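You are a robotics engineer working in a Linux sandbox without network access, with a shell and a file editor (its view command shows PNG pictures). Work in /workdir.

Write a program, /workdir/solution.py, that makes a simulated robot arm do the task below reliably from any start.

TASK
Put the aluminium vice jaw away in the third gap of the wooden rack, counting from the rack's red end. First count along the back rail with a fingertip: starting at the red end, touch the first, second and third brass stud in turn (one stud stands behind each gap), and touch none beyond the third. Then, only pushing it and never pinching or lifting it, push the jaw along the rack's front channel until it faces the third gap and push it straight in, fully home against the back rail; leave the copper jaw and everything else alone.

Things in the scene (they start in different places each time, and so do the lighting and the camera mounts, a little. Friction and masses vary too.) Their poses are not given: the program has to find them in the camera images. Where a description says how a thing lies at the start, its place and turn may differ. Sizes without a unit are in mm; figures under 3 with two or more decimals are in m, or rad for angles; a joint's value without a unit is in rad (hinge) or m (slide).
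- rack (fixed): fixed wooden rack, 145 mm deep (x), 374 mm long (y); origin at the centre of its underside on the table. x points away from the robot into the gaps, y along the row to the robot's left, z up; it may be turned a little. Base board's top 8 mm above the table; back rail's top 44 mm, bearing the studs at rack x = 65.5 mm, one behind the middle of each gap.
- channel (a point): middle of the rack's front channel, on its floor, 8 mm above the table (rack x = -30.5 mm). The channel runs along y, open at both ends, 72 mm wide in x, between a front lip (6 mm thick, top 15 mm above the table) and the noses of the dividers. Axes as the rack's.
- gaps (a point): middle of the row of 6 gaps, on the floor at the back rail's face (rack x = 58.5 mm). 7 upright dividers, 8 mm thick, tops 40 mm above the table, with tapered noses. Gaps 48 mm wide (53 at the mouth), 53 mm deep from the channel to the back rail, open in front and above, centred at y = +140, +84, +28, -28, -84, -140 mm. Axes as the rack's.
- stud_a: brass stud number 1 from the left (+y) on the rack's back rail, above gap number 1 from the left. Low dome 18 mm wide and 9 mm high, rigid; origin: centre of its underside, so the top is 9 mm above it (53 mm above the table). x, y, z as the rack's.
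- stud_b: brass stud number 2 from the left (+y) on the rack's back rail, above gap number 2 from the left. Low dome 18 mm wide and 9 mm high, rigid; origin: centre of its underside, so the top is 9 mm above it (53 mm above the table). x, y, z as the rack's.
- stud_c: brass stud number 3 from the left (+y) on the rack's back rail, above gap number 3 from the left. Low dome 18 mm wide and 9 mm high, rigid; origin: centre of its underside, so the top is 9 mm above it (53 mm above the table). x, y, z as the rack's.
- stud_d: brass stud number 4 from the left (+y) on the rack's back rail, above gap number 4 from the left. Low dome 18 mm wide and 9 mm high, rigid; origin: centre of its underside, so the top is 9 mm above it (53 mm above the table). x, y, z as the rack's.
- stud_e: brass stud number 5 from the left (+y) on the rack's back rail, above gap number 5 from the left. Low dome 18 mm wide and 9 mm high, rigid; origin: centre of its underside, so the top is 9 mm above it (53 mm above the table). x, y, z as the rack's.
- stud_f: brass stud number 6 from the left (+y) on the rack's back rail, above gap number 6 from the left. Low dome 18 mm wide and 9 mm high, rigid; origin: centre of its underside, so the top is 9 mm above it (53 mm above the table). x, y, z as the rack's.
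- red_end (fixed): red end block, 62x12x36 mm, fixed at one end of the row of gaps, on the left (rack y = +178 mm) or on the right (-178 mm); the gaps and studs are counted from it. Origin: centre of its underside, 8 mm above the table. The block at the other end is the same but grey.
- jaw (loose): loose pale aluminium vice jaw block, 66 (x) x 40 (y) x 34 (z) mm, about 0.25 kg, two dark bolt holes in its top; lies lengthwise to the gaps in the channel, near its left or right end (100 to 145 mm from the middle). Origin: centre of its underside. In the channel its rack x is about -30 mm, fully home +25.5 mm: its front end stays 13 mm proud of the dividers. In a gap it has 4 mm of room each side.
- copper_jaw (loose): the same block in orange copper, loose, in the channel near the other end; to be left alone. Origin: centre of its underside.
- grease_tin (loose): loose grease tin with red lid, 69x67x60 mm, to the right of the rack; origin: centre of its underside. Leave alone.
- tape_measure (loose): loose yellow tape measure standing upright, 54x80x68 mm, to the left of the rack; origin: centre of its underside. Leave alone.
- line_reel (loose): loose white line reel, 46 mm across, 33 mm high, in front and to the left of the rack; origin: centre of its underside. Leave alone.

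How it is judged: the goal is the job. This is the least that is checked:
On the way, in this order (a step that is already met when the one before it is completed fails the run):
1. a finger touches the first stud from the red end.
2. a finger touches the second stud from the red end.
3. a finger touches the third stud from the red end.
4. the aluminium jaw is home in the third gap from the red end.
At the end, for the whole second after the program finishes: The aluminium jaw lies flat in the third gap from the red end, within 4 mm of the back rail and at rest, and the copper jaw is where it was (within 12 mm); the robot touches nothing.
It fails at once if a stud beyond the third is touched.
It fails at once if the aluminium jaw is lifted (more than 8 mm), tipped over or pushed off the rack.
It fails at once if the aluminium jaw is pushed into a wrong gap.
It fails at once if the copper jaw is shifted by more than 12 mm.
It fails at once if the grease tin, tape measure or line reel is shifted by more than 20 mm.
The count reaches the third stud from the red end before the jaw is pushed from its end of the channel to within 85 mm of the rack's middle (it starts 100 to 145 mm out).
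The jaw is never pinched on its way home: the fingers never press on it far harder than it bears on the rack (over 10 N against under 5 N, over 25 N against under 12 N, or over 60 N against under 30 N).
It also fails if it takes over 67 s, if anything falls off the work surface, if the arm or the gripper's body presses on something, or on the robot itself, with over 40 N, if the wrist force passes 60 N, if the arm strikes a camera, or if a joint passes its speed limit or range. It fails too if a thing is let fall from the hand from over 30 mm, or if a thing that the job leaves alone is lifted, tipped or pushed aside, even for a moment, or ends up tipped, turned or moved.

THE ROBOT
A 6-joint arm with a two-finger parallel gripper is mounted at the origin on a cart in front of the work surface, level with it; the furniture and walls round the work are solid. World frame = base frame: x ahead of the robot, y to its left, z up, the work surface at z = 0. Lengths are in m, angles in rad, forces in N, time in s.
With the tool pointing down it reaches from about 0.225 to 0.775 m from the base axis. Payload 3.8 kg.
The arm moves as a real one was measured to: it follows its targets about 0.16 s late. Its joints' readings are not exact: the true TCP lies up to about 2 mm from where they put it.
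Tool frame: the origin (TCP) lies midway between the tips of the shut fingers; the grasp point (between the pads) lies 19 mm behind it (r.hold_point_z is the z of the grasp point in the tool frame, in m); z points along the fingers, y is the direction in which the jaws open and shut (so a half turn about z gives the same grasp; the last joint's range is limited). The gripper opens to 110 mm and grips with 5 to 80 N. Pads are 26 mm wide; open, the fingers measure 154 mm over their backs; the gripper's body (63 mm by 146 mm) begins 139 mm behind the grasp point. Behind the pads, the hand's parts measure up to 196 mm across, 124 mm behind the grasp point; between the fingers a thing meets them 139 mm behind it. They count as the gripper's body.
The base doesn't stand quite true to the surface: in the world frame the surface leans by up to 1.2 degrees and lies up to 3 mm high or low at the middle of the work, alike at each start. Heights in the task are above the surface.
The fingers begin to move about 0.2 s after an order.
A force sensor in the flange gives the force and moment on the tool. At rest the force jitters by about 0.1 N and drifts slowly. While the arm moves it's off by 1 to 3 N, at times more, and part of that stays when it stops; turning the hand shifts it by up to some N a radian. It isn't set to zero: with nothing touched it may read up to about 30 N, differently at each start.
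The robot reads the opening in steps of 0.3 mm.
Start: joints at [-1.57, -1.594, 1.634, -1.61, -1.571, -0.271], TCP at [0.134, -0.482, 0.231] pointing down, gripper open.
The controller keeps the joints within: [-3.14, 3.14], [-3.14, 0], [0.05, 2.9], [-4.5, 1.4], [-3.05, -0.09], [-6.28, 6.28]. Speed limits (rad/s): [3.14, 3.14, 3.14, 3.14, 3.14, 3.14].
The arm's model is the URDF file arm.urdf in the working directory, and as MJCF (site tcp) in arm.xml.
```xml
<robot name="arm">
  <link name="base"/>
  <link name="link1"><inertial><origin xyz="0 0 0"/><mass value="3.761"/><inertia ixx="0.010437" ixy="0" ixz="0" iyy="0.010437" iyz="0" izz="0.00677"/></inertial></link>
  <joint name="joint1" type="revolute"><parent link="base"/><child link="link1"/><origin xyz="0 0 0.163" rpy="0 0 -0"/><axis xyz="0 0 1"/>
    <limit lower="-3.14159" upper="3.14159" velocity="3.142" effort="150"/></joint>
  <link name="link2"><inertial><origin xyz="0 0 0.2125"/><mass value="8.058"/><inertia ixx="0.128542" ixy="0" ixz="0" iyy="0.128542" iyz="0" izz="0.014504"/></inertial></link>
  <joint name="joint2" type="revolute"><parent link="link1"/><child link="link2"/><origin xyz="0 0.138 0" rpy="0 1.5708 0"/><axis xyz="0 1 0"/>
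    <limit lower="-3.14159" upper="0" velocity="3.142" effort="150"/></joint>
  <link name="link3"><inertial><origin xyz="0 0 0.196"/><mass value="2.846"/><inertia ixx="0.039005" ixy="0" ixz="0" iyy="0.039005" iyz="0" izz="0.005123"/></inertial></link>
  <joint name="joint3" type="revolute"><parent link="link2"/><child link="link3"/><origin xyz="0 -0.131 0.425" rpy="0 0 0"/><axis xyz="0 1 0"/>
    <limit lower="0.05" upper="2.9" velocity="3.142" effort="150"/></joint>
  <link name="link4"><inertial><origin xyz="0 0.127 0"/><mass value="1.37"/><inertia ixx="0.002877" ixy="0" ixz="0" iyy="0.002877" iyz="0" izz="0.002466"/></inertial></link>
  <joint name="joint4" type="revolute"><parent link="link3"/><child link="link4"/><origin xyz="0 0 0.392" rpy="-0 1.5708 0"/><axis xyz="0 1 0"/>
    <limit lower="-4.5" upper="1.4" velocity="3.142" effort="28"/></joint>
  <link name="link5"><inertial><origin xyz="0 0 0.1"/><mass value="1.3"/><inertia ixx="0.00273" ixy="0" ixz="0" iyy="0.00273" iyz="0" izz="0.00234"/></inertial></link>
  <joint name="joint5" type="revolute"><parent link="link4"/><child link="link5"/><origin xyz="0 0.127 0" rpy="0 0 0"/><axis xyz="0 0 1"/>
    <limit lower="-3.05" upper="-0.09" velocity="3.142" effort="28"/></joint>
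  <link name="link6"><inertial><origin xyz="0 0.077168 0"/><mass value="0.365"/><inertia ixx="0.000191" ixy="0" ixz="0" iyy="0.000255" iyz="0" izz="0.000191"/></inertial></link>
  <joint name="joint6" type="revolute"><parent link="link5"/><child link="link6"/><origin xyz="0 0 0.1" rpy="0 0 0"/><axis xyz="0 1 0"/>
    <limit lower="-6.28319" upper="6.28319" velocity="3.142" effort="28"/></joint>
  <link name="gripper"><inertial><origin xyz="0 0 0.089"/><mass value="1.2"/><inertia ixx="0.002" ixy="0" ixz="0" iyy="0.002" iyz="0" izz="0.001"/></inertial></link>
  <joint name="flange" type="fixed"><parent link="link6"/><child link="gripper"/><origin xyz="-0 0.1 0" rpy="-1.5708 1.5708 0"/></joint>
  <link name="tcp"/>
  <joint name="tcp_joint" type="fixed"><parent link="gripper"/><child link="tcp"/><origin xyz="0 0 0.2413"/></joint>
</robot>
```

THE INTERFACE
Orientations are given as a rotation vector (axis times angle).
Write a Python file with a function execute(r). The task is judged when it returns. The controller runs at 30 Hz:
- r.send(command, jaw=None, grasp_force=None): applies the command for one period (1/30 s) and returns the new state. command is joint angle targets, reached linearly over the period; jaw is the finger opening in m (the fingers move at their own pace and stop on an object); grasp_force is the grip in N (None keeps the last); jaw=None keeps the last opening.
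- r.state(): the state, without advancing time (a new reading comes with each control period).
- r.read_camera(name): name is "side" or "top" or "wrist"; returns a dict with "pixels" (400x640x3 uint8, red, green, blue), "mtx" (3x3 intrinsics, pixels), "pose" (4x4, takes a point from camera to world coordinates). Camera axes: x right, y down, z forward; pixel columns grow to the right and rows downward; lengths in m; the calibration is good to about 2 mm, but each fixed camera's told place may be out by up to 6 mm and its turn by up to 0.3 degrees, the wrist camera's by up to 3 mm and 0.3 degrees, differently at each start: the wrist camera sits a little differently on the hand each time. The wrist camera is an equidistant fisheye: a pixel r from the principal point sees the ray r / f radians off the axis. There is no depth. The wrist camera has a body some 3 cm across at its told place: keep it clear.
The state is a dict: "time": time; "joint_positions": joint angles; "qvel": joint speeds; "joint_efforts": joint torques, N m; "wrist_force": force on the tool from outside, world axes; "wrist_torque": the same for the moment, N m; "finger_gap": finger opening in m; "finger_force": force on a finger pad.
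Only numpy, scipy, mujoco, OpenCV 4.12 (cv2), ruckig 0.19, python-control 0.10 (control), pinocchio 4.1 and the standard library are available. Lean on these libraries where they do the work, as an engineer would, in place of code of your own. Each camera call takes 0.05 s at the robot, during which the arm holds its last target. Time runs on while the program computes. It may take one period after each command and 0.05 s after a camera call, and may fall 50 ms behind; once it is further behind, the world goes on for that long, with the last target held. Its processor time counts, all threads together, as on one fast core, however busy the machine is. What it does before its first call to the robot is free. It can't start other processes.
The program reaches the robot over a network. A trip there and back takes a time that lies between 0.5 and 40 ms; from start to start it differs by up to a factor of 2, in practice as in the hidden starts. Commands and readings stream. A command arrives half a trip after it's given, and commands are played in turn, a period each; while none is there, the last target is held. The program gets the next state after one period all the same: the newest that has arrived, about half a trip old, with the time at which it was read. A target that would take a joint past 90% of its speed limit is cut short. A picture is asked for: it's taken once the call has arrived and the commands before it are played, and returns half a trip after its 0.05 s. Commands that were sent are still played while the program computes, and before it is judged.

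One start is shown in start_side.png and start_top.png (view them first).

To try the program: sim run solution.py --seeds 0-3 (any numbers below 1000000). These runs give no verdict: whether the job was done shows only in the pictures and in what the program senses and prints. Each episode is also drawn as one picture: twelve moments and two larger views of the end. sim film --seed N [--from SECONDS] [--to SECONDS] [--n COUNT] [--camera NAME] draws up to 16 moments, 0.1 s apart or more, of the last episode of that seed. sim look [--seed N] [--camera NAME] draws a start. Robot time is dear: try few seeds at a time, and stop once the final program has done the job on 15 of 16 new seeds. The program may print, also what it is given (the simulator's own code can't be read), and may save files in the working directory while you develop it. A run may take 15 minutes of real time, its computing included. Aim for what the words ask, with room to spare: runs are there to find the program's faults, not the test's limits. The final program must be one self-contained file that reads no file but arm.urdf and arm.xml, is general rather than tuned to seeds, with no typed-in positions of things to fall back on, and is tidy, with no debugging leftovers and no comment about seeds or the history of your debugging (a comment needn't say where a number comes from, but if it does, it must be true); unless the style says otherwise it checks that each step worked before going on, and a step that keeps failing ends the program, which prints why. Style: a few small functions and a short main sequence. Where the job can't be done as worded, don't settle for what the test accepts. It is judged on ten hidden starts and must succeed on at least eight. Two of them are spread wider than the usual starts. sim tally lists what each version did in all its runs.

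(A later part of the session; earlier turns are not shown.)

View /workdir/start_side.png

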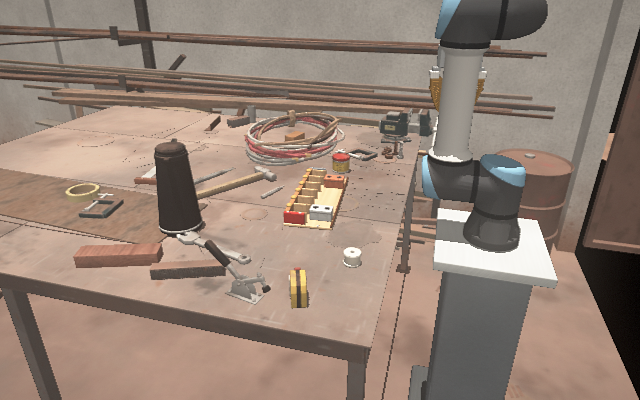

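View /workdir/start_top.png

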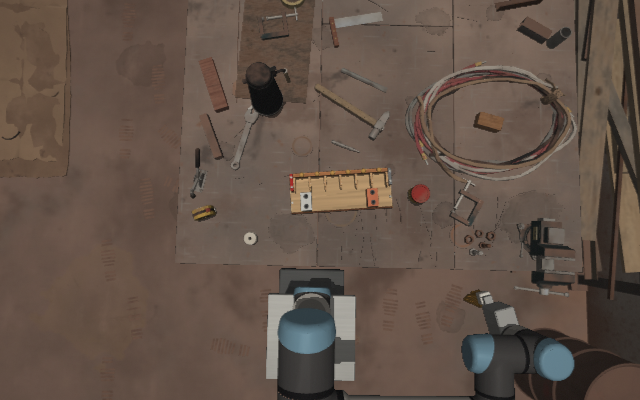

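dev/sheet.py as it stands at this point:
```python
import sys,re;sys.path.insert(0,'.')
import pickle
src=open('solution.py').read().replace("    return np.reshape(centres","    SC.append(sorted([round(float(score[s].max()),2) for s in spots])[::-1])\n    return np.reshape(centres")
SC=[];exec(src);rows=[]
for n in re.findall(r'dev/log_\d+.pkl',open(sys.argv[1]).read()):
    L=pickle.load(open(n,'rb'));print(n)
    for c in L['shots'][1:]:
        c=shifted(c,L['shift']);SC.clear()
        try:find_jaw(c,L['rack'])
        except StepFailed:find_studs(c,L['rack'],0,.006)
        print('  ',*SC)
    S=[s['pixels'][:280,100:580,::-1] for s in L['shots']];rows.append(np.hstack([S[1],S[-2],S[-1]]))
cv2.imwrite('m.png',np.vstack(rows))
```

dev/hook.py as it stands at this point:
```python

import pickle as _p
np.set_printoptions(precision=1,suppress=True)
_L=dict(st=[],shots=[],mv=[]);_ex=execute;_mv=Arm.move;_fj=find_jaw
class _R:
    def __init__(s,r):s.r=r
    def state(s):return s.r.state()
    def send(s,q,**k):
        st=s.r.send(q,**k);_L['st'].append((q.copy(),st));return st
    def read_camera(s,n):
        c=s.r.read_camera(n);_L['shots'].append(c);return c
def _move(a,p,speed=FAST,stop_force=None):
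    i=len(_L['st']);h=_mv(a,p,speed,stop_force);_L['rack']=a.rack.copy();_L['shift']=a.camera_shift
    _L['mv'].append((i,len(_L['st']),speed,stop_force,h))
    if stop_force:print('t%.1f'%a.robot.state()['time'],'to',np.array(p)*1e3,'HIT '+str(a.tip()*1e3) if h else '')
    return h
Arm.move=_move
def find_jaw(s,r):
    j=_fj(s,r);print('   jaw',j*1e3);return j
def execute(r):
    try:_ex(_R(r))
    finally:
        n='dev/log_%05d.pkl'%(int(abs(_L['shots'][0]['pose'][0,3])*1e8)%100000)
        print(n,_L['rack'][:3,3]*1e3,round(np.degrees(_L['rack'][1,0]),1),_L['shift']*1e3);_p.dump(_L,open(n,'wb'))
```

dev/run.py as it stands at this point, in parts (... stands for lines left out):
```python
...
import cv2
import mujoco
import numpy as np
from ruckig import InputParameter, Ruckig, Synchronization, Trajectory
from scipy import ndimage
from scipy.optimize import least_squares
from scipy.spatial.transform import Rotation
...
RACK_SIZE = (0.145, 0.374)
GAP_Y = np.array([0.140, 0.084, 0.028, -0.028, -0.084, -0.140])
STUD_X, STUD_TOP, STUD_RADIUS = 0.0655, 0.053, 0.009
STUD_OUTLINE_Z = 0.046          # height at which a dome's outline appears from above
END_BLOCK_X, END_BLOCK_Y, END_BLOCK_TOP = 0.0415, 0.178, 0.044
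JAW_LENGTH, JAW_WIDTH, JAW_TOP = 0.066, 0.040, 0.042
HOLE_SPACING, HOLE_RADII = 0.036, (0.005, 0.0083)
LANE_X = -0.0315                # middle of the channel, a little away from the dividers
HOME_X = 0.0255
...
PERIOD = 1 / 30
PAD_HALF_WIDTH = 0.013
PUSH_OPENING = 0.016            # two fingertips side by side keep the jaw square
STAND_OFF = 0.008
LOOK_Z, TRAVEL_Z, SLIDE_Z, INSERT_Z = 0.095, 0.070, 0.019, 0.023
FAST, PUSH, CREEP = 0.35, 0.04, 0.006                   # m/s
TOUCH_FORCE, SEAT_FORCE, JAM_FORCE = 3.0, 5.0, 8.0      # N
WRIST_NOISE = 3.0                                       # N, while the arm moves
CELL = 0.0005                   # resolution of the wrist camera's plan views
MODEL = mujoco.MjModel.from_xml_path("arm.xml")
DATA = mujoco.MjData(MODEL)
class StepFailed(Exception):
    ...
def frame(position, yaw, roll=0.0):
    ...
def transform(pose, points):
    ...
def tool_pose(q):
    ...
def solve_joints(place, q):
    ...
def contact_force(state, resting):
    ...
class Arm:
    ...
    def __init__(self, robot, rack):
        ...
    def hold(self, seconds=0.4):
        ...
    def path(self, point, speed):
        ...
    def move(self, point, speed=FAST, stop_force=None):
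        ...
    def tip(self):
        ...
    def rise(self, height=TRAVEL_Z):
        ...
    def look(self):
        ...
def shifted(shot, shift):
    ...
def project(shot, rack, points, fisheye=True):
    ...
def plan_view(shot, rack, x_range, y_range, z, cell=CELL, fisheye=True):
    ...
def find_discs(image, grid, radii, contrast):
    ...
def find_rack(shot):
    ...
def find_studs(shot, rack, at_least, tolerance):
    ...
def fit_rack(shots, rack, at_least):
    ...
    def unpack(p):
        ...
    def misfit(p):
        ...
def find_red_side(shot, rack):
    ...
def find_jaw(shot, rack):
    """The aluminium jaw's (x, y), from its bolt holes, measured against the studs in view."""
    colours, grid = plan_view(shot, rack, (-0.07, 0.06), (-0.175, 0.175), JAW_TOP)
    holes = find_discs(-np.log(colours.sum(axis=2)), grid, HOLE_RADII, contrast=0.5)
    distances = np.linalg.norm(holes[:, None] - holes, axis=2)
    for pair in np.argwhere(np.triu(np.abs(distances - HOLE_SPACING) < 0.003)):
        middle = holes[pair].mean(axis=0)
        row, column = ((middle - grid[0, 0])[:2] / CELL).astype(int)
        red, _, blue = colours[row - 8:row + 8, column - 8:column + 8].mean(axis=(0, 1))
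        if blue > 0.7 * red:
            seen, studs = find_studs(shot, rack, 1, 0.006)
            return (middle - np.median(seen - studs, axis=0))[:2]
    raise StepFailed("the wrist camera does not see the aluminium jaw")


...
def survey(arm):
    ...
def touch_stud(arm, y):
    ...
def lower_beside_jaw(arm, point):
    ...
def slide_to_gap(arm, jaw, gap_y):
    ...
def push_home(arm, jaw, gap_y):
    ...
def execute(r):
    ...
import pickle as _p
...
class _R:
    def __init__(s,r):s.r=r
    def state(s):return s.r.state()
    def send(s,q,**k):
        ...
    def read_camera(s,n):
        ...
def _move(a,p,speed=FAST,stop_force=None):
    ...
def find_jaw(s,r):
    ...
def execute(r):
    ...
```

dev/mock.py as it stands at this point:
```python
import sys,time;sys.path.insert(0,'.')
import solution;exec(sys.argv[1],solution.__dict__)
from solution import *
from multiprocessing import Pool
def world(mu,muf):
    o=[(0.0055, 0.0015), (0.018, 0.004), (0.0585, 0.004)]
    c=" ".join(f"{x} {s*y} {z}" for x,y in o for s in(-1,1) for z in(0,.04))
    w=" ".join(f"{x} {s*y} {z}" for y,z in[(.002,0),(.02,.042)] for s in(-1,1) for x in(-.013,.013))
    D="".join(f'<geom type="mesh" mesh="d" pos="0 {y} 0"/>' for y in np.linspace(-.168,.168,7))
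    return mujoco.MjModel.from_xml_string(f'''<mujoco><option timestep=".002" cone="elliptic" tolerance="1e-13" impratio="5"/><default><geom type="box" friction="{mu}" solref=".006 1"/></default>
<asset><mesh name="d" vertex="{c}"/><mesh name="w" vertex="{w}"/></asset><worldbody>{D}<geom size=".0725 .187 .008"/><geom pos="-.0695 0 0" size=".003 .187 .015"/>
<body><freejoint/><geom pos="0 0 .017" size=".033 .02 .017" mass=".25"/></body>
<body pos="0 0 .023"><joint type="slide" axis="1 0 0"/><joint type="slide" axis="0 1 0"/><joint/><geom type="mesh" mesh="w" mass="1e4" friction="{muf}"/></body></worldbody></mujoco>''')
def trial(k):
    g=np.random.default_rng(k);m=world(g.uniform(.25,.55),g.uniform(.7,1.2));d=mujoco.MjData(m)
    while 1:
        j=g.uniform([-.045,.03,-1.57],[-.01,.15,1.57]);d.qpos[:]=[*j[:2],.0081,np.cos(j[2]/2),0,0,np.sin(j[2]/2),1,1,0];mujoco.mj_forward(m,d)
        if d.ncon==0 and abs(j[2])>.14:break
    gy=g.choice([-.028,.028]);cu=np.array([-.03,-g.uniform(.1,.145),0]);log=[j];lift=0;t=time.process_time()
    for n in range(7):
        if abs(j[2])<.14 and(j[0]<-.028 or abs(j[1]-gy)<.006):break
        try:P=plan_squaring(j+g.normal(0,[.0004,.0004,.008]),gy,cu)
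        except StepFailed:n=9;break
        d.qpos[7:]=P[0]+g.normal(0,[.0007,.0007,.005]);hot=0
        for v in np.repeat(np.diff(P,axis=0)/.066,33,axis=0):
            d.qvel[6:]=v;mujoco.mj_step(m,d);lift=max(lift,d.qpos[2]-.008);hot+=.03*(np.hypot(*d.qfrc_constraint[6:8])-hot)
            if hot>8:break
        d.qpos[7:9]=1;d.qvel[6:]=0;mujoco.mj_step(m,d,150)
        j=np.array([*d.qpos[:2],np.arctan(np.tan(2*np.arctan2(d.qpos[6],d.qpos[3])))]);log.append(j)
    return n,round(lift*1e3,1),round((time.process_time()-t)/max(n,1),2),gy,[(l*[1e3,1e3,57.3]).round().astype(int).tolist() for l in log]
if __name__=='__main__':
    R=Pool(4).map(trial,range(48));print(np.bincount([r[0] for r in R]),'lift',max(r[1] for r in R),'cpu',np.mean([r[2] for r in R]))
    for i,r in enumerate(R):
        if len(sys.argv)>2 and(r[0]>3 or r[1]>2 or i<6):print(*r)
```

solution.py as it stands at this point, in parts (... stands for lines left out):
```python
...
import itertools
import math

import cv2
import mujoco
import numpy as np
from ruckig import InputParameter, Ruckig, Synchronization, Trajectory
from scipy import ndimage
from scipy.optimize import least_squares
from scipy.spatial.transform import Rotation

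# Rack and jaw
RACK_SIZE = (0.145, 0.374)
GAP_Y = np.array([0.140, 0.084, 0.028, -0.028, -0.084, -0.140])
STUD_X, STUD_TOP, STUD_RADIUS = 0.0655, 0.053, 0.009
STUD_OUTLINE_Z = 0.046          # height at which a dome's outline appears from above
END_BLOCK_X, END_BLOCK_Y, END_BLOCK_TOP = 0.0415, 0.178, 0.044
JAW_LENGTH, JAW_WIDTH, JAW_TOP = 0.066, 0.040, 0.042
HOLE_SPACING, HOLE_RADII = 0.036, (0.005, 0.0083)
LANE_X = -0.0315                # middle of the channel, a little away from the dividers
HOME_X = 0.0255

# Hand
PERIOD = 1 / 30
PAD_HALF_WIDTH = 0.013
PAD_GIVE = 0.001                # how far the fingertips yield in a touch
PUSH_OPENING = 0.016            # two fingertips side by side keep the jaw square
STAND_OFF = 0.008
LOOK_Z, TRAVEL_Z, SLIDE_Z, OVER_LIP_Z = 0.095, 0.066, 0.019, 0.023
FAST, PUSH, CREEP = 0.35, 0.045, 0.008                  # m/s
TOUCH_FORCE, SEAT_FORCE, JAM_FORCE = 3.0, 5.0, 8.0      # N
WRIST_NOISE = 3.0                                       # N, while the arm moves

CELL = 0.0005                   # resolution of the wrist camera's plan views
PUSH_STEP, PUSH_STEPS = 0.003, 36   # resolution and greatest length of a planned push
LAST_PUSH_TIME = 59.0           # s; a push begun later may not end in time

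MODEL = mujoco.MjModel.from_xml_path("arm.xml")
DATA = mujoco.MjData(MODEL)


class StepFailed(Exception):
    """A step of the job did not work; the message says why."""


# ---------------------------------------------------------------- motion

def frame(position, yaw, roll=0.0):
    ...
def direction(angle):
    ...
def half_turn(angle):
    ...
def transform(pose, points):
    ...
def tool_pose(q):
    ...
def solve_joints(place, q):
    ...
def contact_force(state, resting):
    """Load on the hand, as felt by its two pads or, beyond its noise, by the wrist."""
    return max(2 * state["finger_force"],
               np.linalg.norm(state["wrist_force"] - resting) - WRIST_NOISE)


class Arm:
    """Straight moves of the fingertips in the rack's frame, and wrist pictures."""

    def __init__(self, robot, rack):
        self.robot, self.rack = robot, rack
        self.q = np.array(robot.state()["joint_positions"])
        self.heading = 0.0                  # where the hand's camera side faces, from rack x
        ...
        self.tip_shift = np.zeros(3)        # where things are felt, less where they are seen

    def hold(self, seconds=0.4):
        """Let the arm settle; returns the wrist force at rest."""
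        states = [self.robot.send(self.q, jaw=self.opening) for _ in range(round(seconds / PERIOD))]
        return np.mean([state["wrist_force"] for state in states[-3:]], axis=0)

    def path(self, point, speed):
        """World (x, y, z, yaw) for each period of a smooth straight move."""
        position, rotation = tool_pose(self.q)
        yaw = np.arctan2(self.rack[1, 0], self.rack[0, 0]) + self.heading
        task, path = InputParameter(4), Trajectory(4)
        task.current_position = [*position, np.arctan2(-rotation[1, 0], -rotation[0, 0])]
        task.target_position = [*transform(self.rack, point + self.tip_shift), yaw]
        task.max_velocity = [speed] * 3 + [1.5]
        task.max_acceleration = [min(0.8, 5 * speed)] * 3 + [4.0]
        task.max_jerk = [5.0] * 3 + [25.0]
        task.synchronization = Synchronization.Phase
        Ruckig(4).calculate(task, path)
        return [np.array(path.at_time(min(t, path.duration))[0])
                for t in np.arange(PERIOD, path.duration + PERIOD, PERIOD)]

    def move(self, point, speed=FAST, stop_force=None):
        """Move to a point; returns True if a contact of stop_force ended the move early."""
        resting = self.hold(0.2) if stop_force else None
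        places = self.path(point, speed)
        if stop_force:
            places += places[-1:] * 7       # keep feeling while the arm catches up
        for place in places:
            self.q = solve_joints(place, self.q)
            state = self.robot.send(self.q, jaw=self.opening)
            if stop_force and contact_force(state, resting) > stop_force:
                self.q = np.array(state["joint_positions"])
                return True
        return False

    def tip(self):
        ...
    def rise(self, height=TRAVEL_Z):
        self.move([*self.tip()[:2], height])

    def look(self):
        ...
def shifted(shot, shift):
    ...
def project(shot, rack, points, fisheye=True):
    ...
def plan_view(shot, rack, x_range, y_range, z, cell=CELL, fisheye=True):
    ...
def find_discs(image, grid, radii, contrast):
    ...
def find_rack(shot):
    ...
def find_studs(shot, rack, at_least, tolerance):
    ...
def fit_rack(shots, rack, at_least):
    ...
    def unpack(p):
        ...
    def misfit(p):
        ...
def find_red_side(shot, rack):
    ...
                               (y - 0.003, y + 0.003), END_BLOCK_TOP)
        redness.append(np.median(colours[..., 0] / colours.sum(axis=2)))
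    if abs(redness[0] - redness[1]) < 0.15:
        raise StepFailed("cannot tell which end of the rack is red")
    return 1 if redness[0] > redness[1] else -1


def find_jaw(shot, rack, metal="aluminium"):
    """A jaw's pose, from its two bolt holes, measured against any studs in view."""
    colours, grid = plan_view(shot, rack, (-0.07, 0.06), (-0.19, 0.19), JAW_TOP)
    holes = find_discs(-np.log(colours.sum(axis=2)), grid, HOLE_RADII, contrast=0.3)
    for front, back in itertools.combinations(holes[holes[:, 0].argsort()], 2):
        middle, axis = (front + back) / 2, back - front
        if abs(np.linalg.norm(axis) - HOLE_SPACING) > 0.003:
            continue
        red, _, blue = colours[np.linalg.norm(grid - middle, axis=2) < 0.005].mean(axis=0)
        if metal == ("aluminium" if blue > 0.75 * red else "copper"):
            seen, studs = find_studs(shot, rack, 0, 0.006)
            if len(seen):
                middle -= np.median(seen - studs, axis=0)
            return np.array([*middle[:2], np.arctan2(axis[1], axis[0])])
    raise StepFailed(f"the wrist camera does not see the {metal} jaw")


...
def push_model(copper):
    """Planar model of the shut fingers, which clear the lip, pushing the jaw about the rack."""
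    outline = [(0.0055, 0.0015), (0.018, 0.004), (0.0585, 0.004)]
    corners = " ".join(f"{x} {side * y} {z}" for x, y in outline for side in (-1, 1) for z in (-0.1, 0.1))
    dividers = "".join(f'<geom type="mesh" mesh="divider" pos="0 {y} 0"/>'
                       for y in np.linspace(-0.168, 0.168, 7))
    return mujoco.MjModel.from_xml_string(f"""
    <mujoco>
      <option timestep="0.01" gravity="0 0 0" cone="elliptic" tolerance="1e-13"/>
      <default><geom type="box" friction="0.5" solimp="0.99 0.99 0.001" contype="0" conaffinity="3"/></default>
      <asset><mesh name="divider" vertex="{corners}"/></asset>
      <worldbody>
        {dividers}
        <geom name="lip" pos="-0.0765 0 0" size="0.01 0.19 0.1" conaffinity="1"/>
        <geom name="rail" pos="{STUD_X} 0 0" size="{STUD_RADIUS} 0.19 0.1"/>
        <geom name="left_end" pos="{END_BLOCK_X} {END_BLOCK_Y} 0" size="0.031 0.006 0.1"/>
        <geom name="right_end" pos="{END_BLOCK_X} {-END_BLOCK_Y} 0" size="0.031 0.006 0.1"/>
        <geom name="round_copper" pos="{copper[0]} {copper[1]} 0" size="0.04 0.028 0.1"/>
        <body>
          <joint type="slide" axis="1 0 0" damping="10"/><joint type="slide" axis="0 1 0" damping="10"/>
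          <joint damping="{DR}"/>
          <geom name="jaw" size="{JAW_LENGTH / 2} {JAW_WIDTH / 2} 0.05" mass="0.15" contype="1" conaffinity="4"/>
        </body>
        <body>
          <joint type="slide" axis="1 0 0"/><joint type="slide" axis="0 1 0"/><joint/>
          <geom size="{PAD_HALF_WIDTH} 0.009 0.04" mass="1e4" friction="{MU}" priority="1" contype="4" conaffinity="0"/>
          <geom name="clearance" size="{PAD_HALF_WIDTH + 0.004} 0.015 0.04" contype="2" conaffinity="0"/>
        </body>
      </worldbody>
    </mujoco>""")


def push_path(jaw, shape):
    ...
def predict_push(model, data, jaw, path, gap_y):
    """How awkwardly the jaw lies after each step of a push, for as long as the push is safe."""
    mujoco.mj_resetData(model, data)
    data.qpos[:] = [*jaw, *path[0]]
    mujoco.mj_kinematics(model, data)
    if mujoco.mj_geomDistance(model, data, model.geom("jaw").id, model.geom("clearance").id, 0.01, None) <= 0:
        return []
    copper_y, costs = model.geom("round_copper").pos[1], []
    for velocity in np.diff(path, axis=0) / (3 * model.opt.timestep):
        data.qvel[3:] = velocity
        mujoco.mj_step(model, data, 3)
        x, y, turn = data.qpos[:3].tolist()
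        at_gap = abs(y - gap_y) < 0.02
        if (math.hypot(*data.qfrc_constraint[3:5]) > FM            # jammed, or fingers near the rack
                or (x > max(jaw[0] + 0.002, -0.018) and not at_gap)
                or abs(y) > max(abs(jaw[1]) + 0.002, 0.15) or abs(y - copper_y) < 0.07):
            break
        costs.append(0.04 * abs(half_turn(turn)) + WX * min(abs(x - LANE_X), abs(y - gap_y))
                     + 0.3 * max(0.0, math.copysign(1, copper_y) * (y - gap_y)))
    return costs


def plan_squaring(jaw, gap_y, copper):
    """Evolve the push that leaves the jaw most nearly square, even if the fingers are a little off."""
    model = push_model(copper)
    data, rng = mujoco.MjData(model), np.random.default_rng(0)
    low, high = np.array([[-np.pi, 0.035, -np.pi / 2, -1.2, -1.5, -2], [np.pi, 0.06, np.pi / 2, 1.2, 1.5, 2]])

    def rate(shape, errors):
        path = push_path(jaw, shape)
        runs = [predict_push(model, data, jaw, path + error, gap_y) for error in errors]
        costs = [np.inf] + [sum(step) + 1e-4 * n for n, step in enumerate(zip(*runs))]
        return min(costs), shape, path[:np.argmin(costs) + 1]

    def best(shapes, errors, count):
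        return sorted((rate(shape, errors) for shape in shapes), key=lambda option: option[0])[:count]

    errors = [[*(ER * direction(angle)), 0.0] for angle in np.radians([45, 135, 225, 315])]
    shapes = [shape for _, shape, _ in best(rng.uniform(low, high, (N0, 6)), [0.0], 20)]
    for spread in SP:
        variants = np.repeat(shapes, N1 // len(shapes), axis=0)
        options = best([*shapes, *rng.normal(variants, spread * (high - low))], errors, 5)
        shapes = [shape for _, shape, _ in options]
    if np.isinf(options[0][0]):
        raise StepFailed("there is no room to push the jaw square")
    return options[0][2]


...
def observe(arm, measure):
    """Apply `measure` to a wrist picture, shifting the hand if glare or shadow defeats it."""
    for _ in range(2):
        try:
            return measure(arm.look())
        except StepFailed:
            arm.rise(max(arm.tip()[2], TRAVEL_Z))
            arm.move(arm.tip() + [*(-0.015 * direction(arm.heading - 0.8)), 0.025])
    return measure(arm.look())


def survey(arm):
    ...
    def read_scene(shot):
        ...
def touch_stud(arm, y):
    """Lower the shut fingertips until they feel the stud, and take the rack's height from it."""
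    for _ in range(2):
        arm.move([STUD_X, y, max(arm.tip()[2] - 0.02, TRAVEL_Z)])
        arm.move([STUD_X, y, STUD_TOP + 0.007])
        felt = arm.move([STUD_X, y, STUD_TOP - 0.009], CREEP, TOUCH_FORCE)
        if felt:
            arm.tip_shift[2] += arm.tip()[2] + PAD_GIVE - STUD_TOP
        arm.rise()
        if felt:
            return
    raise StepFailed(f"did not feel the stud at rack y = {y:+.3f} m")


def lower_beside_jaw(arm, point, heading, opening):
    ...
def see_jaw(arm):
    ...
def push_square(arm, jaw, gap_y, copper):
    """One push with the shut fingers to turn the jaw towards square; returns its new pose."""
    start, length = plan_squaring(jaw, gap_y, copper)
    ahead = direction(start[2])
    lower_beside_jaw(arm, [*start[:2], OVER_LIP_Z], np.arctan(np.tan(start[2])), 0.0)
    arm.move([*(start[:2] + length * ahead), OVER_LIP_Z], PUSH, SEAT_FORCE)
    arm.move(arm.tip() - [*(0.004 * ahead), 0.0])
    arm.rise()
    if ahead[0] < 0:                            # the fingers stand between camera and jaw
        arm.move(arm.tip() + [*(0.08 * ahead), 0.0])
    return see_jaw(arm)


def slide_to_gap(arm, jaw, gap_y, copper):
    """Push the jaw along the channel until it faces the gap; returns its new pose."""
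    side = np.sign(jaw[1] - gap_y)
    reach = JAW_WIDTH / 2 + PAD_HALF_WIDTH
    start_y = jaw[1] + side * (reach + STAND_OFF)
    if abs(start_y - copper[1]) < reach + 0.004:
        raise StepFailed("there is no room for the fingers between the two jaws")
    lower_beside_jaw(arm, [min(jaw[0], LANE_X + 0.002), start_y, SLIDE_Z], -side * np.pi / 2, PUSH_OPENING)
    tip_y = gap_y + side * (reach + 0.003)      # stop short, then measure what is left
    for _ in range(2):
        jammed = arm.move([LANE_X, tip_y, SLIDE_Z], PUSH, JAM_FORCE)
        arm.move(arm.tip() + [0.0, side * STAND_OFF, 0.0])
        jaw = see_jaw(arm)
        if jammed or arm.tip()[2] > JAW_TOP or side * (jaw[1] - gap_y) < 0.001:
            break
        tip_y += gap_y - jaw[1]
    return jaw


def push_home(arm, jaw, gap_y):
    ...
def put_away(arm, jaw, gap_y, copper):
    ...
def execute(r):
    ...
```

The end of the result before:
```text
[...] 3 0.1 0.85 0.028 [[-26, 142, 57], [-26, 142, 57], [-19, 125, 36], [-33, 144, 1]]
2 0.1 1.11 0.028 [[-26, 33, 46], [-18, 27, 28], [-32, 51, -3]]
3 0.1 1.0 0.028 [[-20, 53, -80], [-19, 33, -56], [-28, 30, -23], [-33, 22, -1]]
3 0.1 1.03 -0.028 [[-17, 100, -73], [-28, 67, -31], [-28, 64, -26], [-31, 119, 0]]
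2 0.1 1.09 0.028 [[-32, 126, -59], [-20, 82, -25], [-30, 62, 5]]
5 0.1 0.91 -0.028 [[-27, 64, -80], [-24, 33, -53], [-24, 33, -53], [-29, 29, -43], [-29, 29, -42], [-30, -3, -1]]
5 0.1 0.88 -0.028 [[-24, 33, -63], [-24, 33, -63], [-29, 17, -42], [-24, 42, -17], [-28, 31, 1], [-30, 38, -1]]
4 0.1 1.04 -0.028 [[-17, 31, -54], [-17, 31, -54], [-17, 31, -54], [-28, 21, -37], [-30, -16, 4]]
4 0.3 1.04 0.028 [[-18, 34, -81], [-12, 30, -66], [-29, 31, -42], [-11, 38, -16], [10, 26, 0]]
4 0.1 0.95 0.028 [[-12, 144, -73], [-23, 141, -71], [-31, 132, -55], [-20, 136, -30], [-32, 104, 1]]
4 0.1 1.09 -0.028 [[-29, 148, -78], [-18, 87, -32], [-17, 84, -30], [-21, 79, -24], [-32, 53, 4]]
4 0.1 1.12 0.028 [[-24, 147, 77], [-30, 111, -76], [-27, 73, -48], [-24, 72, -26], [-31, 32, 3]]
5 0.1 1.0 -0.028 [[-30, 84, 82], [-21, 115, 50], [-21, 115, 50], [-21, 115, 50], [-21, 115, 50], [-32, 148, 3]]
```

```bash
cd /workdir; python - <<'E'
s=open('solution.py').read()
def rep(a,b):
    global s
    assert s.count(a)==1,a
    s=s.replace(a,b)
for a,b in [("{MU}","0.7"),("{DR}","0.015"),("> FM  ","> 4.0 "),("WX *","0.2 *"),("ER * dir","0.0025 * dir"),("(N0, 6)","(3000, 6)"),("N1 //","80 //"),("in SP:","in (0.05, 0.04, 0.025):"),("[np.pi, 0.06,","[np.pi, 0.065,")]:rep(a,b)
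rep("data, rng = mujoco.MjData(model), np.random.default_rng(0)","data = mujoco.MjData(model)")
s=s.replace("rng.uniform","RANDOM.uniform").replace("rng.normal","RANDOM.normal")
rep("DATA = mujoco.MjData(MODEL)\n","DATA = mujoco.MjData(MODEL)\nRANDOM = np.random.default_rng(0)\n")
rep("""        costs.append(0.04 * abs(half_turn(turn)) + 0.2 * min(abs(x - LANE_X), abs(y - gap_y))
                     + 0.3 * max(0.0, math.copysign(1, copper_y) * (y - gap_y)))
""","""        off_route = min(abs(x - LANE_X), abs(y - gap_y))
        past_gap = max(0.0, math.copysign(1, copper_y) * (y - gap_y))
        unmoved = math.dist((x, y), jaw[:2]) < 0.004
        costs.append(0.04 * abs(half_turn(turn)) + 0.2 * off_route + 0.3 * past_gap + 0.02 * unmoved)
""")
rep('''        """Move to a point; returns True if a contact of stop_force ended the move early."""
        resting = self.hold(0.2) if stop_force else None
        places = self.path(point, speed)
''','''        return self.follow(self.path(point, speed), stop_force)

    def follow(self, places, stop_force):
        """Visit one place a period; returns True if a contact of stop_force ended the move early."""
        resting = self.hold(0.2) if stop_force else None
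''')
rep('''    def path(self, point, speed):
        """World (x, y, z, yaw) for each period of a smooth straight move."""''','''    def place(self, point):
        """World (x, y, z, yaw) of the hand with its fingertips at a point."""
        yaw = np.arctan2(self.rack[1, 0], self.rack[0, 0]) + self.heading
        return np.r_[transform(self.rack, point + self.tip_shift), yaw]

    def path(self, point, speed):
        """The place for each period of a smooth straight move to a point."""''')
rep("""        yaw = np.arctan2(self.rack[1, 0], self.rack[0, 0]) + self.heading
        task,""","        task,")
rep("[*transform(self.rack, point + self.tip_shift), yaw]","list(self.place(point))")
rep("Straight moves of the fingertips","Moves of the fingertips")
a=s.index("    start, length = plan");b=s.index("def slide_to_gap")
s=s[:a]+'''    path = plan_squaring(jaw, gap_y, copper)
    points = np.c_[path[:, :2], np.full(len(path), OVER_LIP_Z)]
    times = np.arange(len(path)) * PUSH_STEP / PUSH
    lower_beside_jaw(arm, points[0], path[0, 2], 0.0)
    curve = CubicSpline(times, points)(np.arange(0, times[-1], PERIOD))
    arm.follow([arm.place(point) for point in curve], JAM_FORCE)
    arm.move(points[max(np.linalg.norm(points - arm.tip(), axis=1).argmin() - 1, 0)])
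    arm.rise()
    arm.move([*(jaw[:2] - 0.075 * direction(arm.heading)), TRAVEL_Z])
    return see_jaw(arm)


'''+s[b:]
open('solution.py','w').write(s)
h=open('dev/hook.py').read()
a=h.index("def _move");b=h.index("def find_jaw")
h=h[:a]+'''def _move(a,p,stop_force):
    e=p[-1] if p else None;h=_mv(a,p,stop_force);_L['rack']=a.rack.copy();_L['shift']=a.camera_shift
    if stop_force:print('t%.1f'%a.robot.state()['time'],'HIT' if h else 'to',(a.tip()*1e3).round(1).tolist(),end='; ')
    return h
Arm.follow=_move
'''+h[b:]
h=h.replace("_mv=Arm.move","_mv=Arm.follow").replace("def find_jaw(s,r):","def find_jaw(s,r,*k):").replace("_fj(s,r);print('   jaw',j*1e3)","_fj(s,r,*k);print('jaw',*k,j*[1e3,1e3,57.3])")
open('dev/hook.py','w').write(h)
E
python dev/mock.py pass;cat solution.py dev/hook.py > dev/run.py; for s in 4 9 17; do sim run dev/run.py --seeds $s; done | tee dev/out; python dev/sheet.py dev/out
```

View /workdir/m.png

```text
[ 0 13 12 12  9  1  1] lift 1.9 cpu 1.4004166666666669
seed 4: stopped at 19.67 s: the program stopped with an error, or used up its computing time (19.67 s, 1.16 s of it while the program computed)
  peaks (forces smoothed over 0.04 s; joint_speed as a share of its limit): {'wrist_N': 5.99, 'joint_speed': 0.53}
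  printed:
    Traceback (most recent call last):
      File "/workdir/dev/run.py", line 521, in execute
        try:_ex(_R(r))
            ~~~^^^^^^^
      File "/workdir/dev/run.py", line 496, in execute
        put_away(arm, jaw, counted[-1], copper)
        ~~~~~~~~^^^^^^^^^^^^^^^^^^^^^^^^^^^^^^^
      File "/workdir/dev/run.py", line 486, in put_away
        jaw = push_square(arm, jaw, gap_y, copper)
      File "/workdir/dev/run.py", line 438, in push_square
        curve = CubicSpline(times, points)(np.arange(0, times[-1], PERIOD))
                ^^^^^^^^^^^
    NameError: name 'CubicSpline' is not defined
    jaw [-12.7 131.9  52. ]
    jaw copper [ -29.4 -135.9    0.2]
    t9.2 HIT [65.6, -140.0, 51.9]; t12.2 HIT [65.6, -84.0, 52.1]; t15.3 HIT [65.7, -28.0, 52.2]; t19.7 to [23.3, 94.7, 23.0]; dev/log_19362.pkl [459.5  48.3  -0.3] -7.5 [-0.7  0.1  0. ]
seed 4 drawn, picture: /workdir/pics/film_9_4.png
1 run
seed 9: stopped at 20.76 s: the program stopped with an error, or used up its computing time (20.76 s, 1.42 s of it while the program computed)
  peaks (forces smoothed over 0.04 s; joint_speed as a share of its limit): {'wrist_N': 6.52, 'joint_speed': 0.54}
  printed:
    Traceback (most recent call last):
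      File "/workdir/dev/run.py", line 521, in execute
        try:_ex(_R(r))
            ~~~^^^^^^^
      File "/workdir/dev/run.py", line 496, in execute
        put_away(arm, jaw, counted[-1], copper)
        ~~~~~~~~^^^^^^^^^^^^^^^^^^^^^^^^^^^^^^^
      File "/workdir/dev/run.py", line 486, in put_away
        jaw = push_square(arm, jaw, gap_y, copper)
      File "/workdir/dev/run.py", line 438, in push_square
        curve = CubicSpline(times, points)(np.arange(0, times[-1], PERIOD))
                ^^^^^^^^^^^
    NameError: name 'CubicSpline' is not defined
    jaw [-23.2  37.8 -80.3]
    jaw copper [ -29.7 -130.2   -1. ]
    t8.7 HIT [65.7, 140.0, 49.0]; t11.8 HIT [65.7, 84.0, 51.7]; t14.8 HIT [65.6, 28.0, 52.1]; t20.8 to [-36.1, 99.4, 23.0]; dev/log_85377.pkl [470.2 -90.6   2.7] 4.3 [-2.1 -0.   0. ]
seed 9 drawn, picture: /workdir/pics/film_10_9.png
1 run
seed 17: stopped at 20.38 s: the program stopped with an error, or used up its computing time (20.38 s, 1.1 s of it while the program computed)
  peaks (forces smoothed over 0.04 s; joint_speed as a share of its limit): {'wrist_N': 6.67, 'joint_speed': 0.55}
  printed:
    Traceback (most recent call last):
      File "/workdir/dev/run.py", line 521, in execute
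        try:_ex(_R(r))
            ~~~^^^^^^^
      File "/workdir/dev/run.py", line 496, in execute
        put_away(arm, jaw, counted[-1], copper)
        ~~~~~~~~^^^^^^^^^^^^^^^^^^^^^^^^^^^^^^^
      File "/workdir/dev/run.py", line 486, in put_away
        jaw = push_square(arm, jaw, gap_y, copper)
      File "/workdir/dev/run.py", line 438, in push_square
        curve = CubicSpline(times, points)(np.arange(0, times[-1], PERIOD))
                ^^^^^^^^^^^
    NameError: name 'CubicSpline' is not defined
    jaw [-20.1 109.2  79.1]
    jaw copper [ -30.  -143.6   -1.2]
    t8.7 HIT [65.7, 140.0, 48.4]; t11.8 HIT [65.7, 84.0, 51.6]; t14.9 HIT [65.6, 28.0, 51.9]; t20.4 to [-32.0, 49.1, 23.0]; dev/log_29536.pkl [457.1 -99.    3.1] -3.0 [-0.9  1.   0. ]
seed 17 drawn, picture: /workdir/pics/film_11_17.png
1 run
dev/log_19362.pkl
   [0.81, 0.79, 0.71, 0.7, 0.46, 0.45, 0.45, 0.43, 0.42, 0.39, 0.39, 0.37, 0.37, 0.36, 0.36, 0.36, 0.36, 0.36, 0.36, 0.35, 0.35, 0.35, 0.35, 0.35, 0.35] [0.73, 0.72, 0.71, 0.7, 0.7, 0.69]
   [0.44, 0.4, 0.4, 0.38, 0.37, 0.36, 0.36, 0.35, 0.35, 0.35] [0.72, 0.71, 0.71, 0.69]
dev/log_85377.pkl
   [0.72, 0.71, 0.69, 0.69, 0.39, 0.39, 0.38, 0.36, 0.36, 0.35] [0.67, 0.67, 0.66, 0.65, 0.65, 0.64]
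   [0.72, 0.68, 0.4, 0.4, 0.39, 0.36, 0.36, 0.35, 0.35, 0.35, 0.35] [0.65, 0.65, 0.64, 0.63]
dev/log_29536.pkl
   [0.81, 0.81, 0.75, 0.74, 0.47, 0.47, 0.43, 0.42, 0.4, 0.38, 0.37, 0.37, 0.36, 0.36, 0.36, 0.35, 0.35, 0.35, 0.35, 0.35] [0.69, 0.68, 0.68, 0.67, 0.67, 0.65]
   [0.43, 0.39, 0.36, 0.35] [0.69, 0.69, 0.68, 0.68]
```

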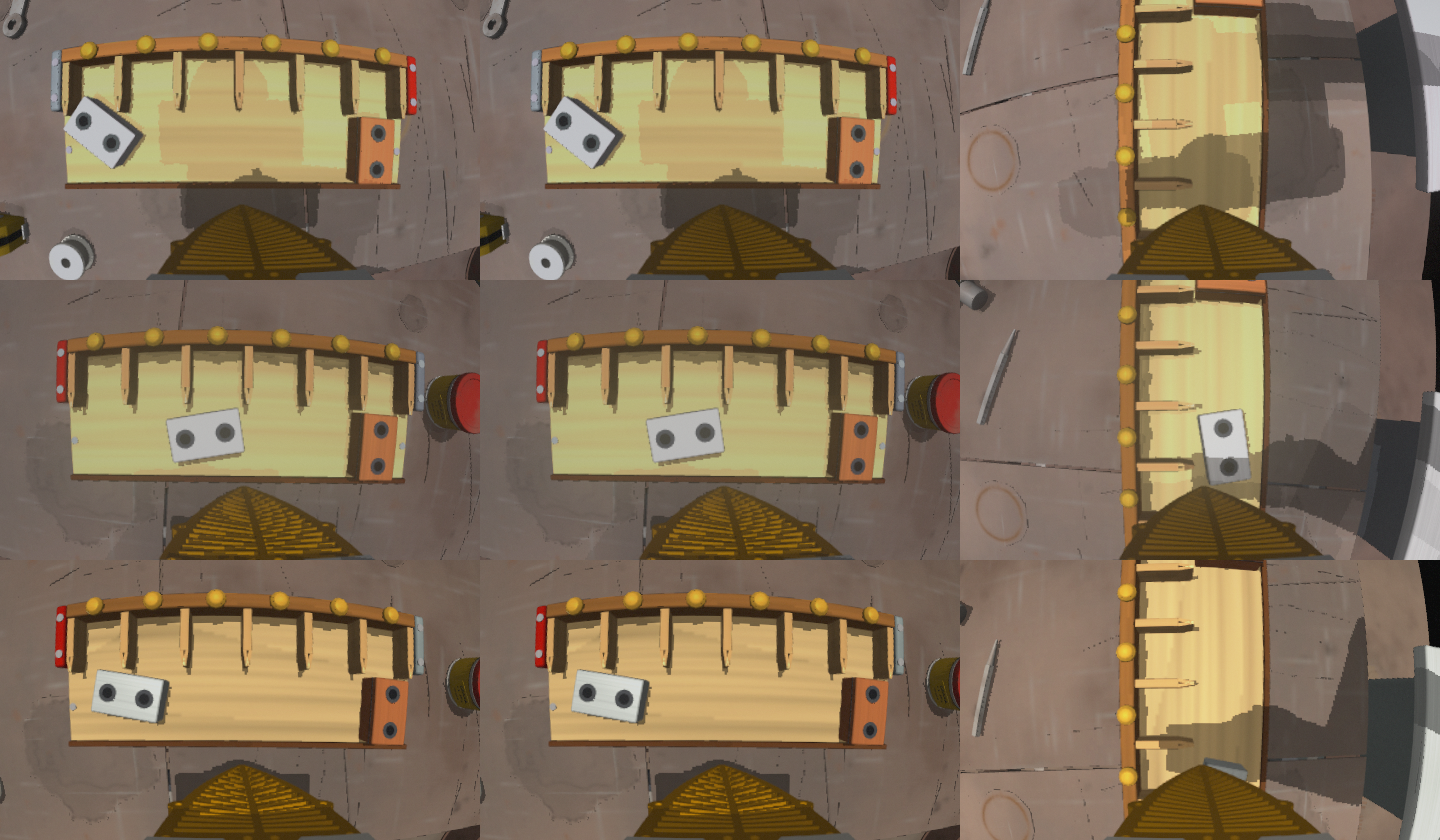

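```bash
cd /workdir; python - <<'E'
s=open('solution.py').read()
def rep(a,b):
    global s
    assert s.count(a)==1,a
    s=s.replace(a,b)
rep("from scipy.optimize","from scipy.interpolate import CubicSpline\nfrom scipy.optimize")
rep("contrast=0.3","contrast=0.5")
rep("STUD_OUTLINE_Z = 0.046","STUD_OUTLINE_Z = 0.048")
rep("STAND_OFF = 0.008","STAND_OFF = 0.007")
rep('''        <geom name="round_copper"''','''        <geom name="left_limit" pos="0 0.25 0" size="0.2 0.05 0.1" conaffinity="2"/>
        <geom name="right_limit" pos="0 -0.25 0" size="0.2 0.05 0.1" conaffinity="2"/>
        <geom name="front_limit" pos="-0.15 0 0" size="0.05 0.2 0.1" conaffinity="2"/>
        <geom name="round_copper"''')
rep('''        if felt:
            arm.tip_shift[2] += arm.tip()[2] + PAD_GIVE - STUD_TOP
        arm.rise()
        if felt:
            return
''','''        height_error = arm.tip()[2] + PAD_GIVE - STUD_TOP
        arm.rise()
        if felt and abs(height_error) < 0.007:
            arm.tip_shift[2] += height_error
            return
''')
rep("max(arm.tip()[2] - 0.02, TRAVEL_Z)","TRAVEL_Z")
rep("    arm.rise()\n    arm.heading, arm.opening","    arm.rise()\n    arm.heading, arm.opening")
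rep("self.move([*self.tip()[:2], height])","self.move(np.maximum(self.tip(), [-np.inf, -np.inf, height]))")
rep("arm.rise(max(arm.tip()[2], TRAVEL_Z))","arm.rise()")
open('solution.py','w').write(s)
E
python -m pyflakes solution.py; cat solution.py dev/hook.py > dev/run.py; sim run dev/run.py --seeds 4
```

```text
seed 4: ran (20.27 s, 1.02 s of it while the program computed)
  peaks (forces smoothed over 0.04 s; joint_speed as a share of its limit): {'wrist_N': 28.17, 'joint_speed': 0.53}
  printed:
    jaw [-12.7 132.7  51.9]
    jaw copper [ -29.5 -137.     0.2]
    t8.8 HIT [65.7, -140.0, 53.8]; t11.8 HIT [65.7, -84.0, 52.2]; t14.9 HIT [65.7, -28.0, 52.2]; t18.4 HIT [46.9, 106.5, 39.7]; Stopped: the fingers met something on the way down beside the jaw.
    dev/log_19362.pkl [459.5  48.3  -2.3] -7.5 [-0.7  0.1  0. ]
seed 4 drawn, picture: /workdir/pics/film_12_4.png
1 run
```

```bash
cd /workdir; python - <<'E'
s=open('solution.py').read()
def rep(a,b):
    global s
    assert s.count(a)==1,a
    s=s.replace(a,b)
a=s.index("    mujoco.mj_kinematics(model, data)");b=s.index("        off_route =")
s=s[:a]+'''    mujoco.mj_fwdPosition(model, data)
    clearance = model.geom("clearance").id
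    if (clearance in data.contact.geom
            or mujoco.mj_geomDistance(model, data, clearance, model.geom("jaw").id, 0.01, None) <= 0):
        return []
    copper_y, costs = model.geom("round_copper").pos[1], []
    for here, there in zip(path, path[1:]):
        data.qpos[3:], data.qvel[3:] = here, (there - here) / (3 * model.opt.timestep)
        mujoco.mj_step(model, data, 3)
        x, y, turn = data.qpos[:3].tolist()
        jammed = math.hypot(*data.qfrc_constraint[3:5]) > 4.0
        entering_wrong_gap = x > max(jaw[0] + 0.002, -0.018) and abs(y - gap_y) > 0.02
        too_far = abs(y) > max(abs(jaw[1]) + 0.002, 0.15) or abs(y - copper_y) < 0.07
        if jammed or entering_wrong_gap or too_far or clearance in data.contact.geom:
            break
'''+s[b:]
open('solution.py','w').write(s)
m=open('dev/mock.py').read()
m=m.replace("        d.qpos[7:]=P[0]+","""        for k,p in enumerate(P):
            d.qpos[7:]=p;mujoco.mj_kinematics(m,d);c=min(mujoco.mj_geomDistance(m,d,10,i,.05,None) for i in [*range(7)]+[9]*(k==0))
            if c<.002:print('close',k,len(P),c)
        d.qpos[7:]=P[0]+""")
open('dev/mock.py','w').write(m)
E
python dev/mock.py pass; python - <<'E'
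import pickle,solution
from solution import *
for n in (12184,84728):
  L=pickle.load(open(f'dev/log_{n}.pkl','rb'));S=L['shots'];R,sh=fit_rack(S[1:3],L['rack'],3)
  for k in (1,3,-1):print(n,k,(find_jaw(shifted(S[k],sh),R,'copper')*1e3).round(1))
E
```

```text
close 13 14 0.0
close 3 16 0.0
close 0 10 0.0
close 2 17 0.0
close 0 6 0.0
close 2 6 0.0
close 4 27 0.0
close 7 27 0.0
close 11 27 0.0
close 1 17 0.0
close 2 9 0.0
close 7 9 0.0
close 13 23 0.0
close 16 23 0.0
close 0 24 0.0
close 14 24 0.0
close 3 31 0.0
close 6 31 0.0
close 8 31 0.0
close 4 16 0.0
close 0 12 0.0
close 13 17 0.0
close 10 25 0.0
close 0 15 0.0
close 6 20 0.0
close 15 20 0.0
close 0 16 0.0
close 5 16 0.0
close 7 9 0.0
close 0 20 0.0
close 9 15 0.0
close 4 24 0.0
close 5 24 0.0
close 0 7 0.0
close 5 7 0.0
close 6 7 0.0
close 6 8 0.0
close 5 6 0.0
close 5 13 0.0
close 0 20 0.0
close 4 20 0.0
close 6 20 0.0
close 10 20 0.0
close 12 14 0.0
close 5 6 0.0
close 10 23 0.0
close 15 19 0.0
close 0 22 0.0
close 3 22 0.0
close 21 35 0.0
close 5 11 0.0
close 3 8 0.0
close 5 8 0.0
close 4 32 0.0
close 14 37 0.0
close 5 19 0.0
close 6 19 0.0
close 1 27 0.0
close 7 27 0.0
close 8 27 0.0
close 4 6 0.0
close 0 10 0.0
close 2 27 0.0
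close 6 24 0.0
close 0 16 0.0
close 4 22 0.0
close 17 22 0.0
close 4 30 0.0
close 14 30 0.0
close 0 12 0.0
close 9 33 0.0
close 1 28 0.0
close 0 35 0.0
close 0 22 0.0
close 2 22 0.0
close 8 22 0.0
close 1 14 0.0
close 0 15 0.0
close 8 15 0.0
close 1 9 0.0
close 4 9 0.0
close 7 9 0.0
close 4 11 0.0
close 9 11 0.0
close 12 19 0.0
close 14 19 0.0
close 7 11 0.0
close 0 6 0.0
close 3 21 0.0
close 8 24 0.0
close 11 24 0.0
close 3 17 0.0
close 5 20 0.0
close 0 16 0.0
close 4 33 0.0
close 0 24 0.0
[ 0 12 13  5  7  0 11] lift 2.0 cpu 1.1925000000000001
12184 1 [ -30.3 -131.8  -18.7]
12184 3 [ -30.4 -131.8  -25.3]
12184 -1 [ -30.4 -132.   -45.2]
84728 1 [ -30.  -127.6  -15.5]
84728 3 [ -29.7 -127.3  -11.2]
84728 -1 [ -29.9 -127.5  -10.7]
```

```bash
cd /workdir; python - <<'E'
s=open('solution.py').read()
a=s.index("    mujoco.mj_fwdPosition(model, data)");b=s.index("        return []")
s=s[:a]+'''    clearance = model.geom("clearance").id
    model.geom_contype[clearance] = 6           # coming down, the fingers must also clear the jaw
    mujoco.mj_fwdPosition(model, data)
    model.geom_contype[clearance] = 2
    if clearance in data.contact.geom:
'''+s[b:]
open('solution.py','w').write(s)
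m=open('dev/mock.py').read()
a=m.index("            d.qpos[7:]=p;");b=m.index("        d.qpos[7:]=P[0]+")
m=m[:a]+'''            rr=lambda p,w,h:((p[0]*1e3,p[1]*1e3),(w,h),np.degrees(p[2]))
            if any(cv2.rotatedRectangleIntersection(rr(p,31,24),o)[0] for o in [rr([.035,y,0],47,8) for y in np.linspace(-.168,.168,7)]+[rr(j,66,40)]*(k==0)):print('close',k,len(P))
'''+m[b:]
open('dev/mock.py','w').write(m)
E
python dev/mock.py pass v
```

```text
[ 0 12 15  3  6  3  9] lift 8.1 cpu 1.2120833333333334
6 0.1 0.85 0.028 [[-26, 142, 57], [-30, 147, 48], [-20, 144, 37], [-29, 151, 19], [-25, 145, 25], [-30, 150, 13], [-26, 144, 18], [-32, 149, 5]]
1 0.1 1.25 0.028 [[-26, 33, 46], [-33, 56, 0]]
2 0.1 1.29 0.028 [[-20, 53, -80], [-22, 111, 52], [-32, 151, 4]]
2 0.1 1.15 -0.028 [[-17, 100, -73], [-30, 97, -49], [-32, 63, -5]]
4 0.1 1.21 0.028 [[-32, 126, -59], [-17, 101, -32], [-20, 81, -4], [-24, 90, -1], [-29, 74, 0]]
2 0.1 1.51 -0.028 [[-27, 64, -80], [-24, 18, -42], [-32, -4, -1]]
4 0.1 0.81 -0.028 [[-30, 145, 59], [-18, 140, 42], [-29, 149, 15], [-25, 143, 21], [-33, 148, 0]]
6 1.7 0.89 -0.028 [[-13, 148, -38], [-12, 149, -37], [-10, 151, -33], [-9, 149, -29], [-10, 145, -16], [-9, 148, -14], [-7, 144, -11], [-6, 148, -10]]
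6 0.1 0.84 -0.028 [[-29, 147, 51], [-22, 147, 33], [-28, 147, 33], [-20, 144, 25], [-25, 149, 12], [-24, 148, 13], [-21, 143, 19], [-26, 149, 6]]
4 1.5 0.96 0.028 [[-34, 140, 77], [-23, 137, 58], [-29, 142, 46], [-19, 134, 31], [-33, 145, 0]]
6 1.7 0.87 0.028 [[-21, 149, -52], [-27, 150, -54], [-19, 150, -38], [-17, 151, -35], [-15, 153, -32], [-14, 149, -29], [-13, 148, -27], [-13, 147, -21]]
5 0.1 0.76 -0.028 [[-10, 132, 61], [-28, 151, 20], [-22, 145, 20], [-27, 150, 8], [-28, 152, 5], [-29, 153, 0]]
6 0.1 0.98 0.028 [[-37, 74, -90], [-24, 128, 50], [-31, 149, 9], [-25, 150, 15], [-21, 142, 19], [-26, 150, 5], [-33, 151, 1]]
5 0.1 1.3 0.028 [[-18, 34, -81], [-21, 88, 56], [-29, 95, 45], [-29, 95, 45], [-21, 72, 18], [-29, 84, -2]]
6 0.1 0.89 0.028 [[-12, 144, -73], [-28, 143, -70], [-21, 144, -58], [-19, 148, -52], [-17, 149, -48], [-14, 151, -44], [-12, 154, -39], [-14, 154, -32]]
6 0.3 0.93 -0.028 [[-29, 148, -78], [-19, 147, -60], [-28, 150, -65], [-22, 153, -53], [-31, 155, -57], [-18, 152, -34], [-17, 147, -29], [-17, 144, -25]]
4 0.1 1.02 -0.028 [[-20, 106, 78], [-17, 140, 48], [-29, 147, 19], [-24, 140, 24], [-32, 149, 3]]
6 0.1 0.87 0.028 [[-24, 147, 77], [-35, 148, 71], [-20, 146, 44], [-28, 147, 32], [-21, 145, 25], [-29, 148, 13], [-23, 141, 14], [-28, 148, -1]]
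6 0.1 0.92 0.028 [[-31, 146, -61], [-21, 150, -40], [-19, 147, -36], [-18, 145, -33], [-17, 149, -27], [-15, 148, -24], [-13, 145, -20], [-14, 149, -16]]
4 0.9 1.28 -0.028 [[-15, 106, -82], [-22, 80, -58], [-29, 69, -43], [-22, 95, -12], [-31, 84, 3]]
4 0.2 1.08 0.028 [[-35, 105, 78], [-22, 146, 44], [-28, 148, 31], [-20, 135, 21], [-31, 150, -2]]
5 8.1 1.34 -0.028 [[-29, 42, 84], [-36, 71, 69], [-38, 100, 74], [-23, 133, 44], [-28, 134, 37], [-33, 147, 0]]
```

```bash
cd /workdir; python - <<'E'
s=open('solution.py').read()
def rep(a,b):
    global s
    assert s.count(a)==1,a
    s=s.replace(a,b)
rep('pos="0 0.25 0"','pos="0 0.256 0"');rep('pos="0 -0.25 0"','pos="0 -0.256 0"')
rep("0.002, 0.15)","0.002, 0.156)")
rep("> 4.0","> 3.0")
rep("abs(y - gap_y))\n        past","abs(y - gap_y)) + max(0.0, abs(y) - 0.125)\n        past")
rep("for point in curve], JAM_FORCE)","for point in curve], SEAT_FORCE)")
open('solution.py','w').write(s)
E
sed -i 's/hot>8/hot>5.5/; s/-.01,.15,1.57/-.01,.145,1.57/; s/range(48)/range(96)/' dev/mock.py; python dev/mock.py pass; cat solution.py dev/hook.py > dev/run.py; sim run dev/run.py --seeds 4 | tee dev/out; grep -q Traceback dev/out || sim run dev/run.py --seeds 9 | tee -a dev/out
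```

```text
[ 0 23 33 19  5  5 11] lift 1.5 cpu 1.3329166666666665
seed 4: ran (45.69 s, 1.3 s of it while the program computed)
  peaks (forces smoothed over 0.04 s; joint_speed as a share of its limit): {'wrist_N': 8.68, 'joint_speed': 0.53}
  printed:
    jaw [-12.7 132.7  51.9]
    jaw copper [ -29.5 -137.     0.2]
    t8.8 HIT [65.7, -140.0, 53.8]; t11.8 HIT [65.7, -84.0, 52.2]; t14.9 HIT [65.7, -28.0, 52.2]; t20.1 to [6.3, 81.8, 23.0]; t22.5 to [-72.0, 118.7, 23.0]; jaw [-29.5 149.8  -5.8]
    t27.9 to [-29.5, 189.8, 19.0]; t32.6 to [-31.5, 8.0, 19.0]; jaw [-30.8 -24.7  -0. ]
    t34.4 to [-31.5, 4.7, 19.0]; jaw [-30.8 -28.    0.1]
    t39.2 to [-83.8, -28.0, 23.0]; t41.2 to [-25.5, -28.0, 23.0]; t42.4 HIT [-20.1, -27.9, 22.8]; jaw [ 25.4 -28.3  -0.6]
    Done: the jaw is home in the third gap from the red end.
    dev/log_19362.pkl [459.5  48.3  -2.3] -7.5 [-0.7  0.1  0. ]
seed 4 drawn, picture: /workdir/pics/film_13_4.png
1 run
seed 9: ran (48.89 s, 3.43 s of it while the program computed)
  peaks (forces smoothed over 0.04 s; joint_speed as a share of its limit): {'wrist_N': 8.55, 'joint_speed': 0.54}
  printed:
    jaw [-23.4  38.  -80.3]
    jaw copper [ -29.9 -131.3   -1. ]
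    t8.3 HIT [65.6, 140.0, 51.1]; t11.4 HIT [65.7, 84.0, 51.6]; t14.4 HIT [65.6, 28.0, 51.9]; t20.1 to [-37.0, 101.5, 23.0]; t21.8 HIT [-59.6, 46.5, 22.8]; jaw [-24.3  17.2 -39.7]
    t27.7 to [-20.5, 71.9, 23.0]; t29.6 to [-51.9, 22.9, 23.0]; jaw [-26.7  -9.    8.7]
    t36.0 to [-40.1, -64.7, 23.0]; t37.9 to [-34.3, 0.4, 23.0]; jaw [-27.4  31.7   0. ]
    t42.5 to [-80.4, 31.7, 23.0]; t44.4 to [-25.5, 28.0, 23.0]; t45.6 HIT [-20.3, 28.0, 22.8]; jaw [25.4 28.1 -0.1]
    Done: the jaw is home in the third gap from the red end.
    dev/log_85377.pkl [470.2 -90.6   0.7] 4.2 [-2.1 -0.1  0. ]
seed 9 drawn, picture: /workdir/pics/film_14_9.png
1 run
```

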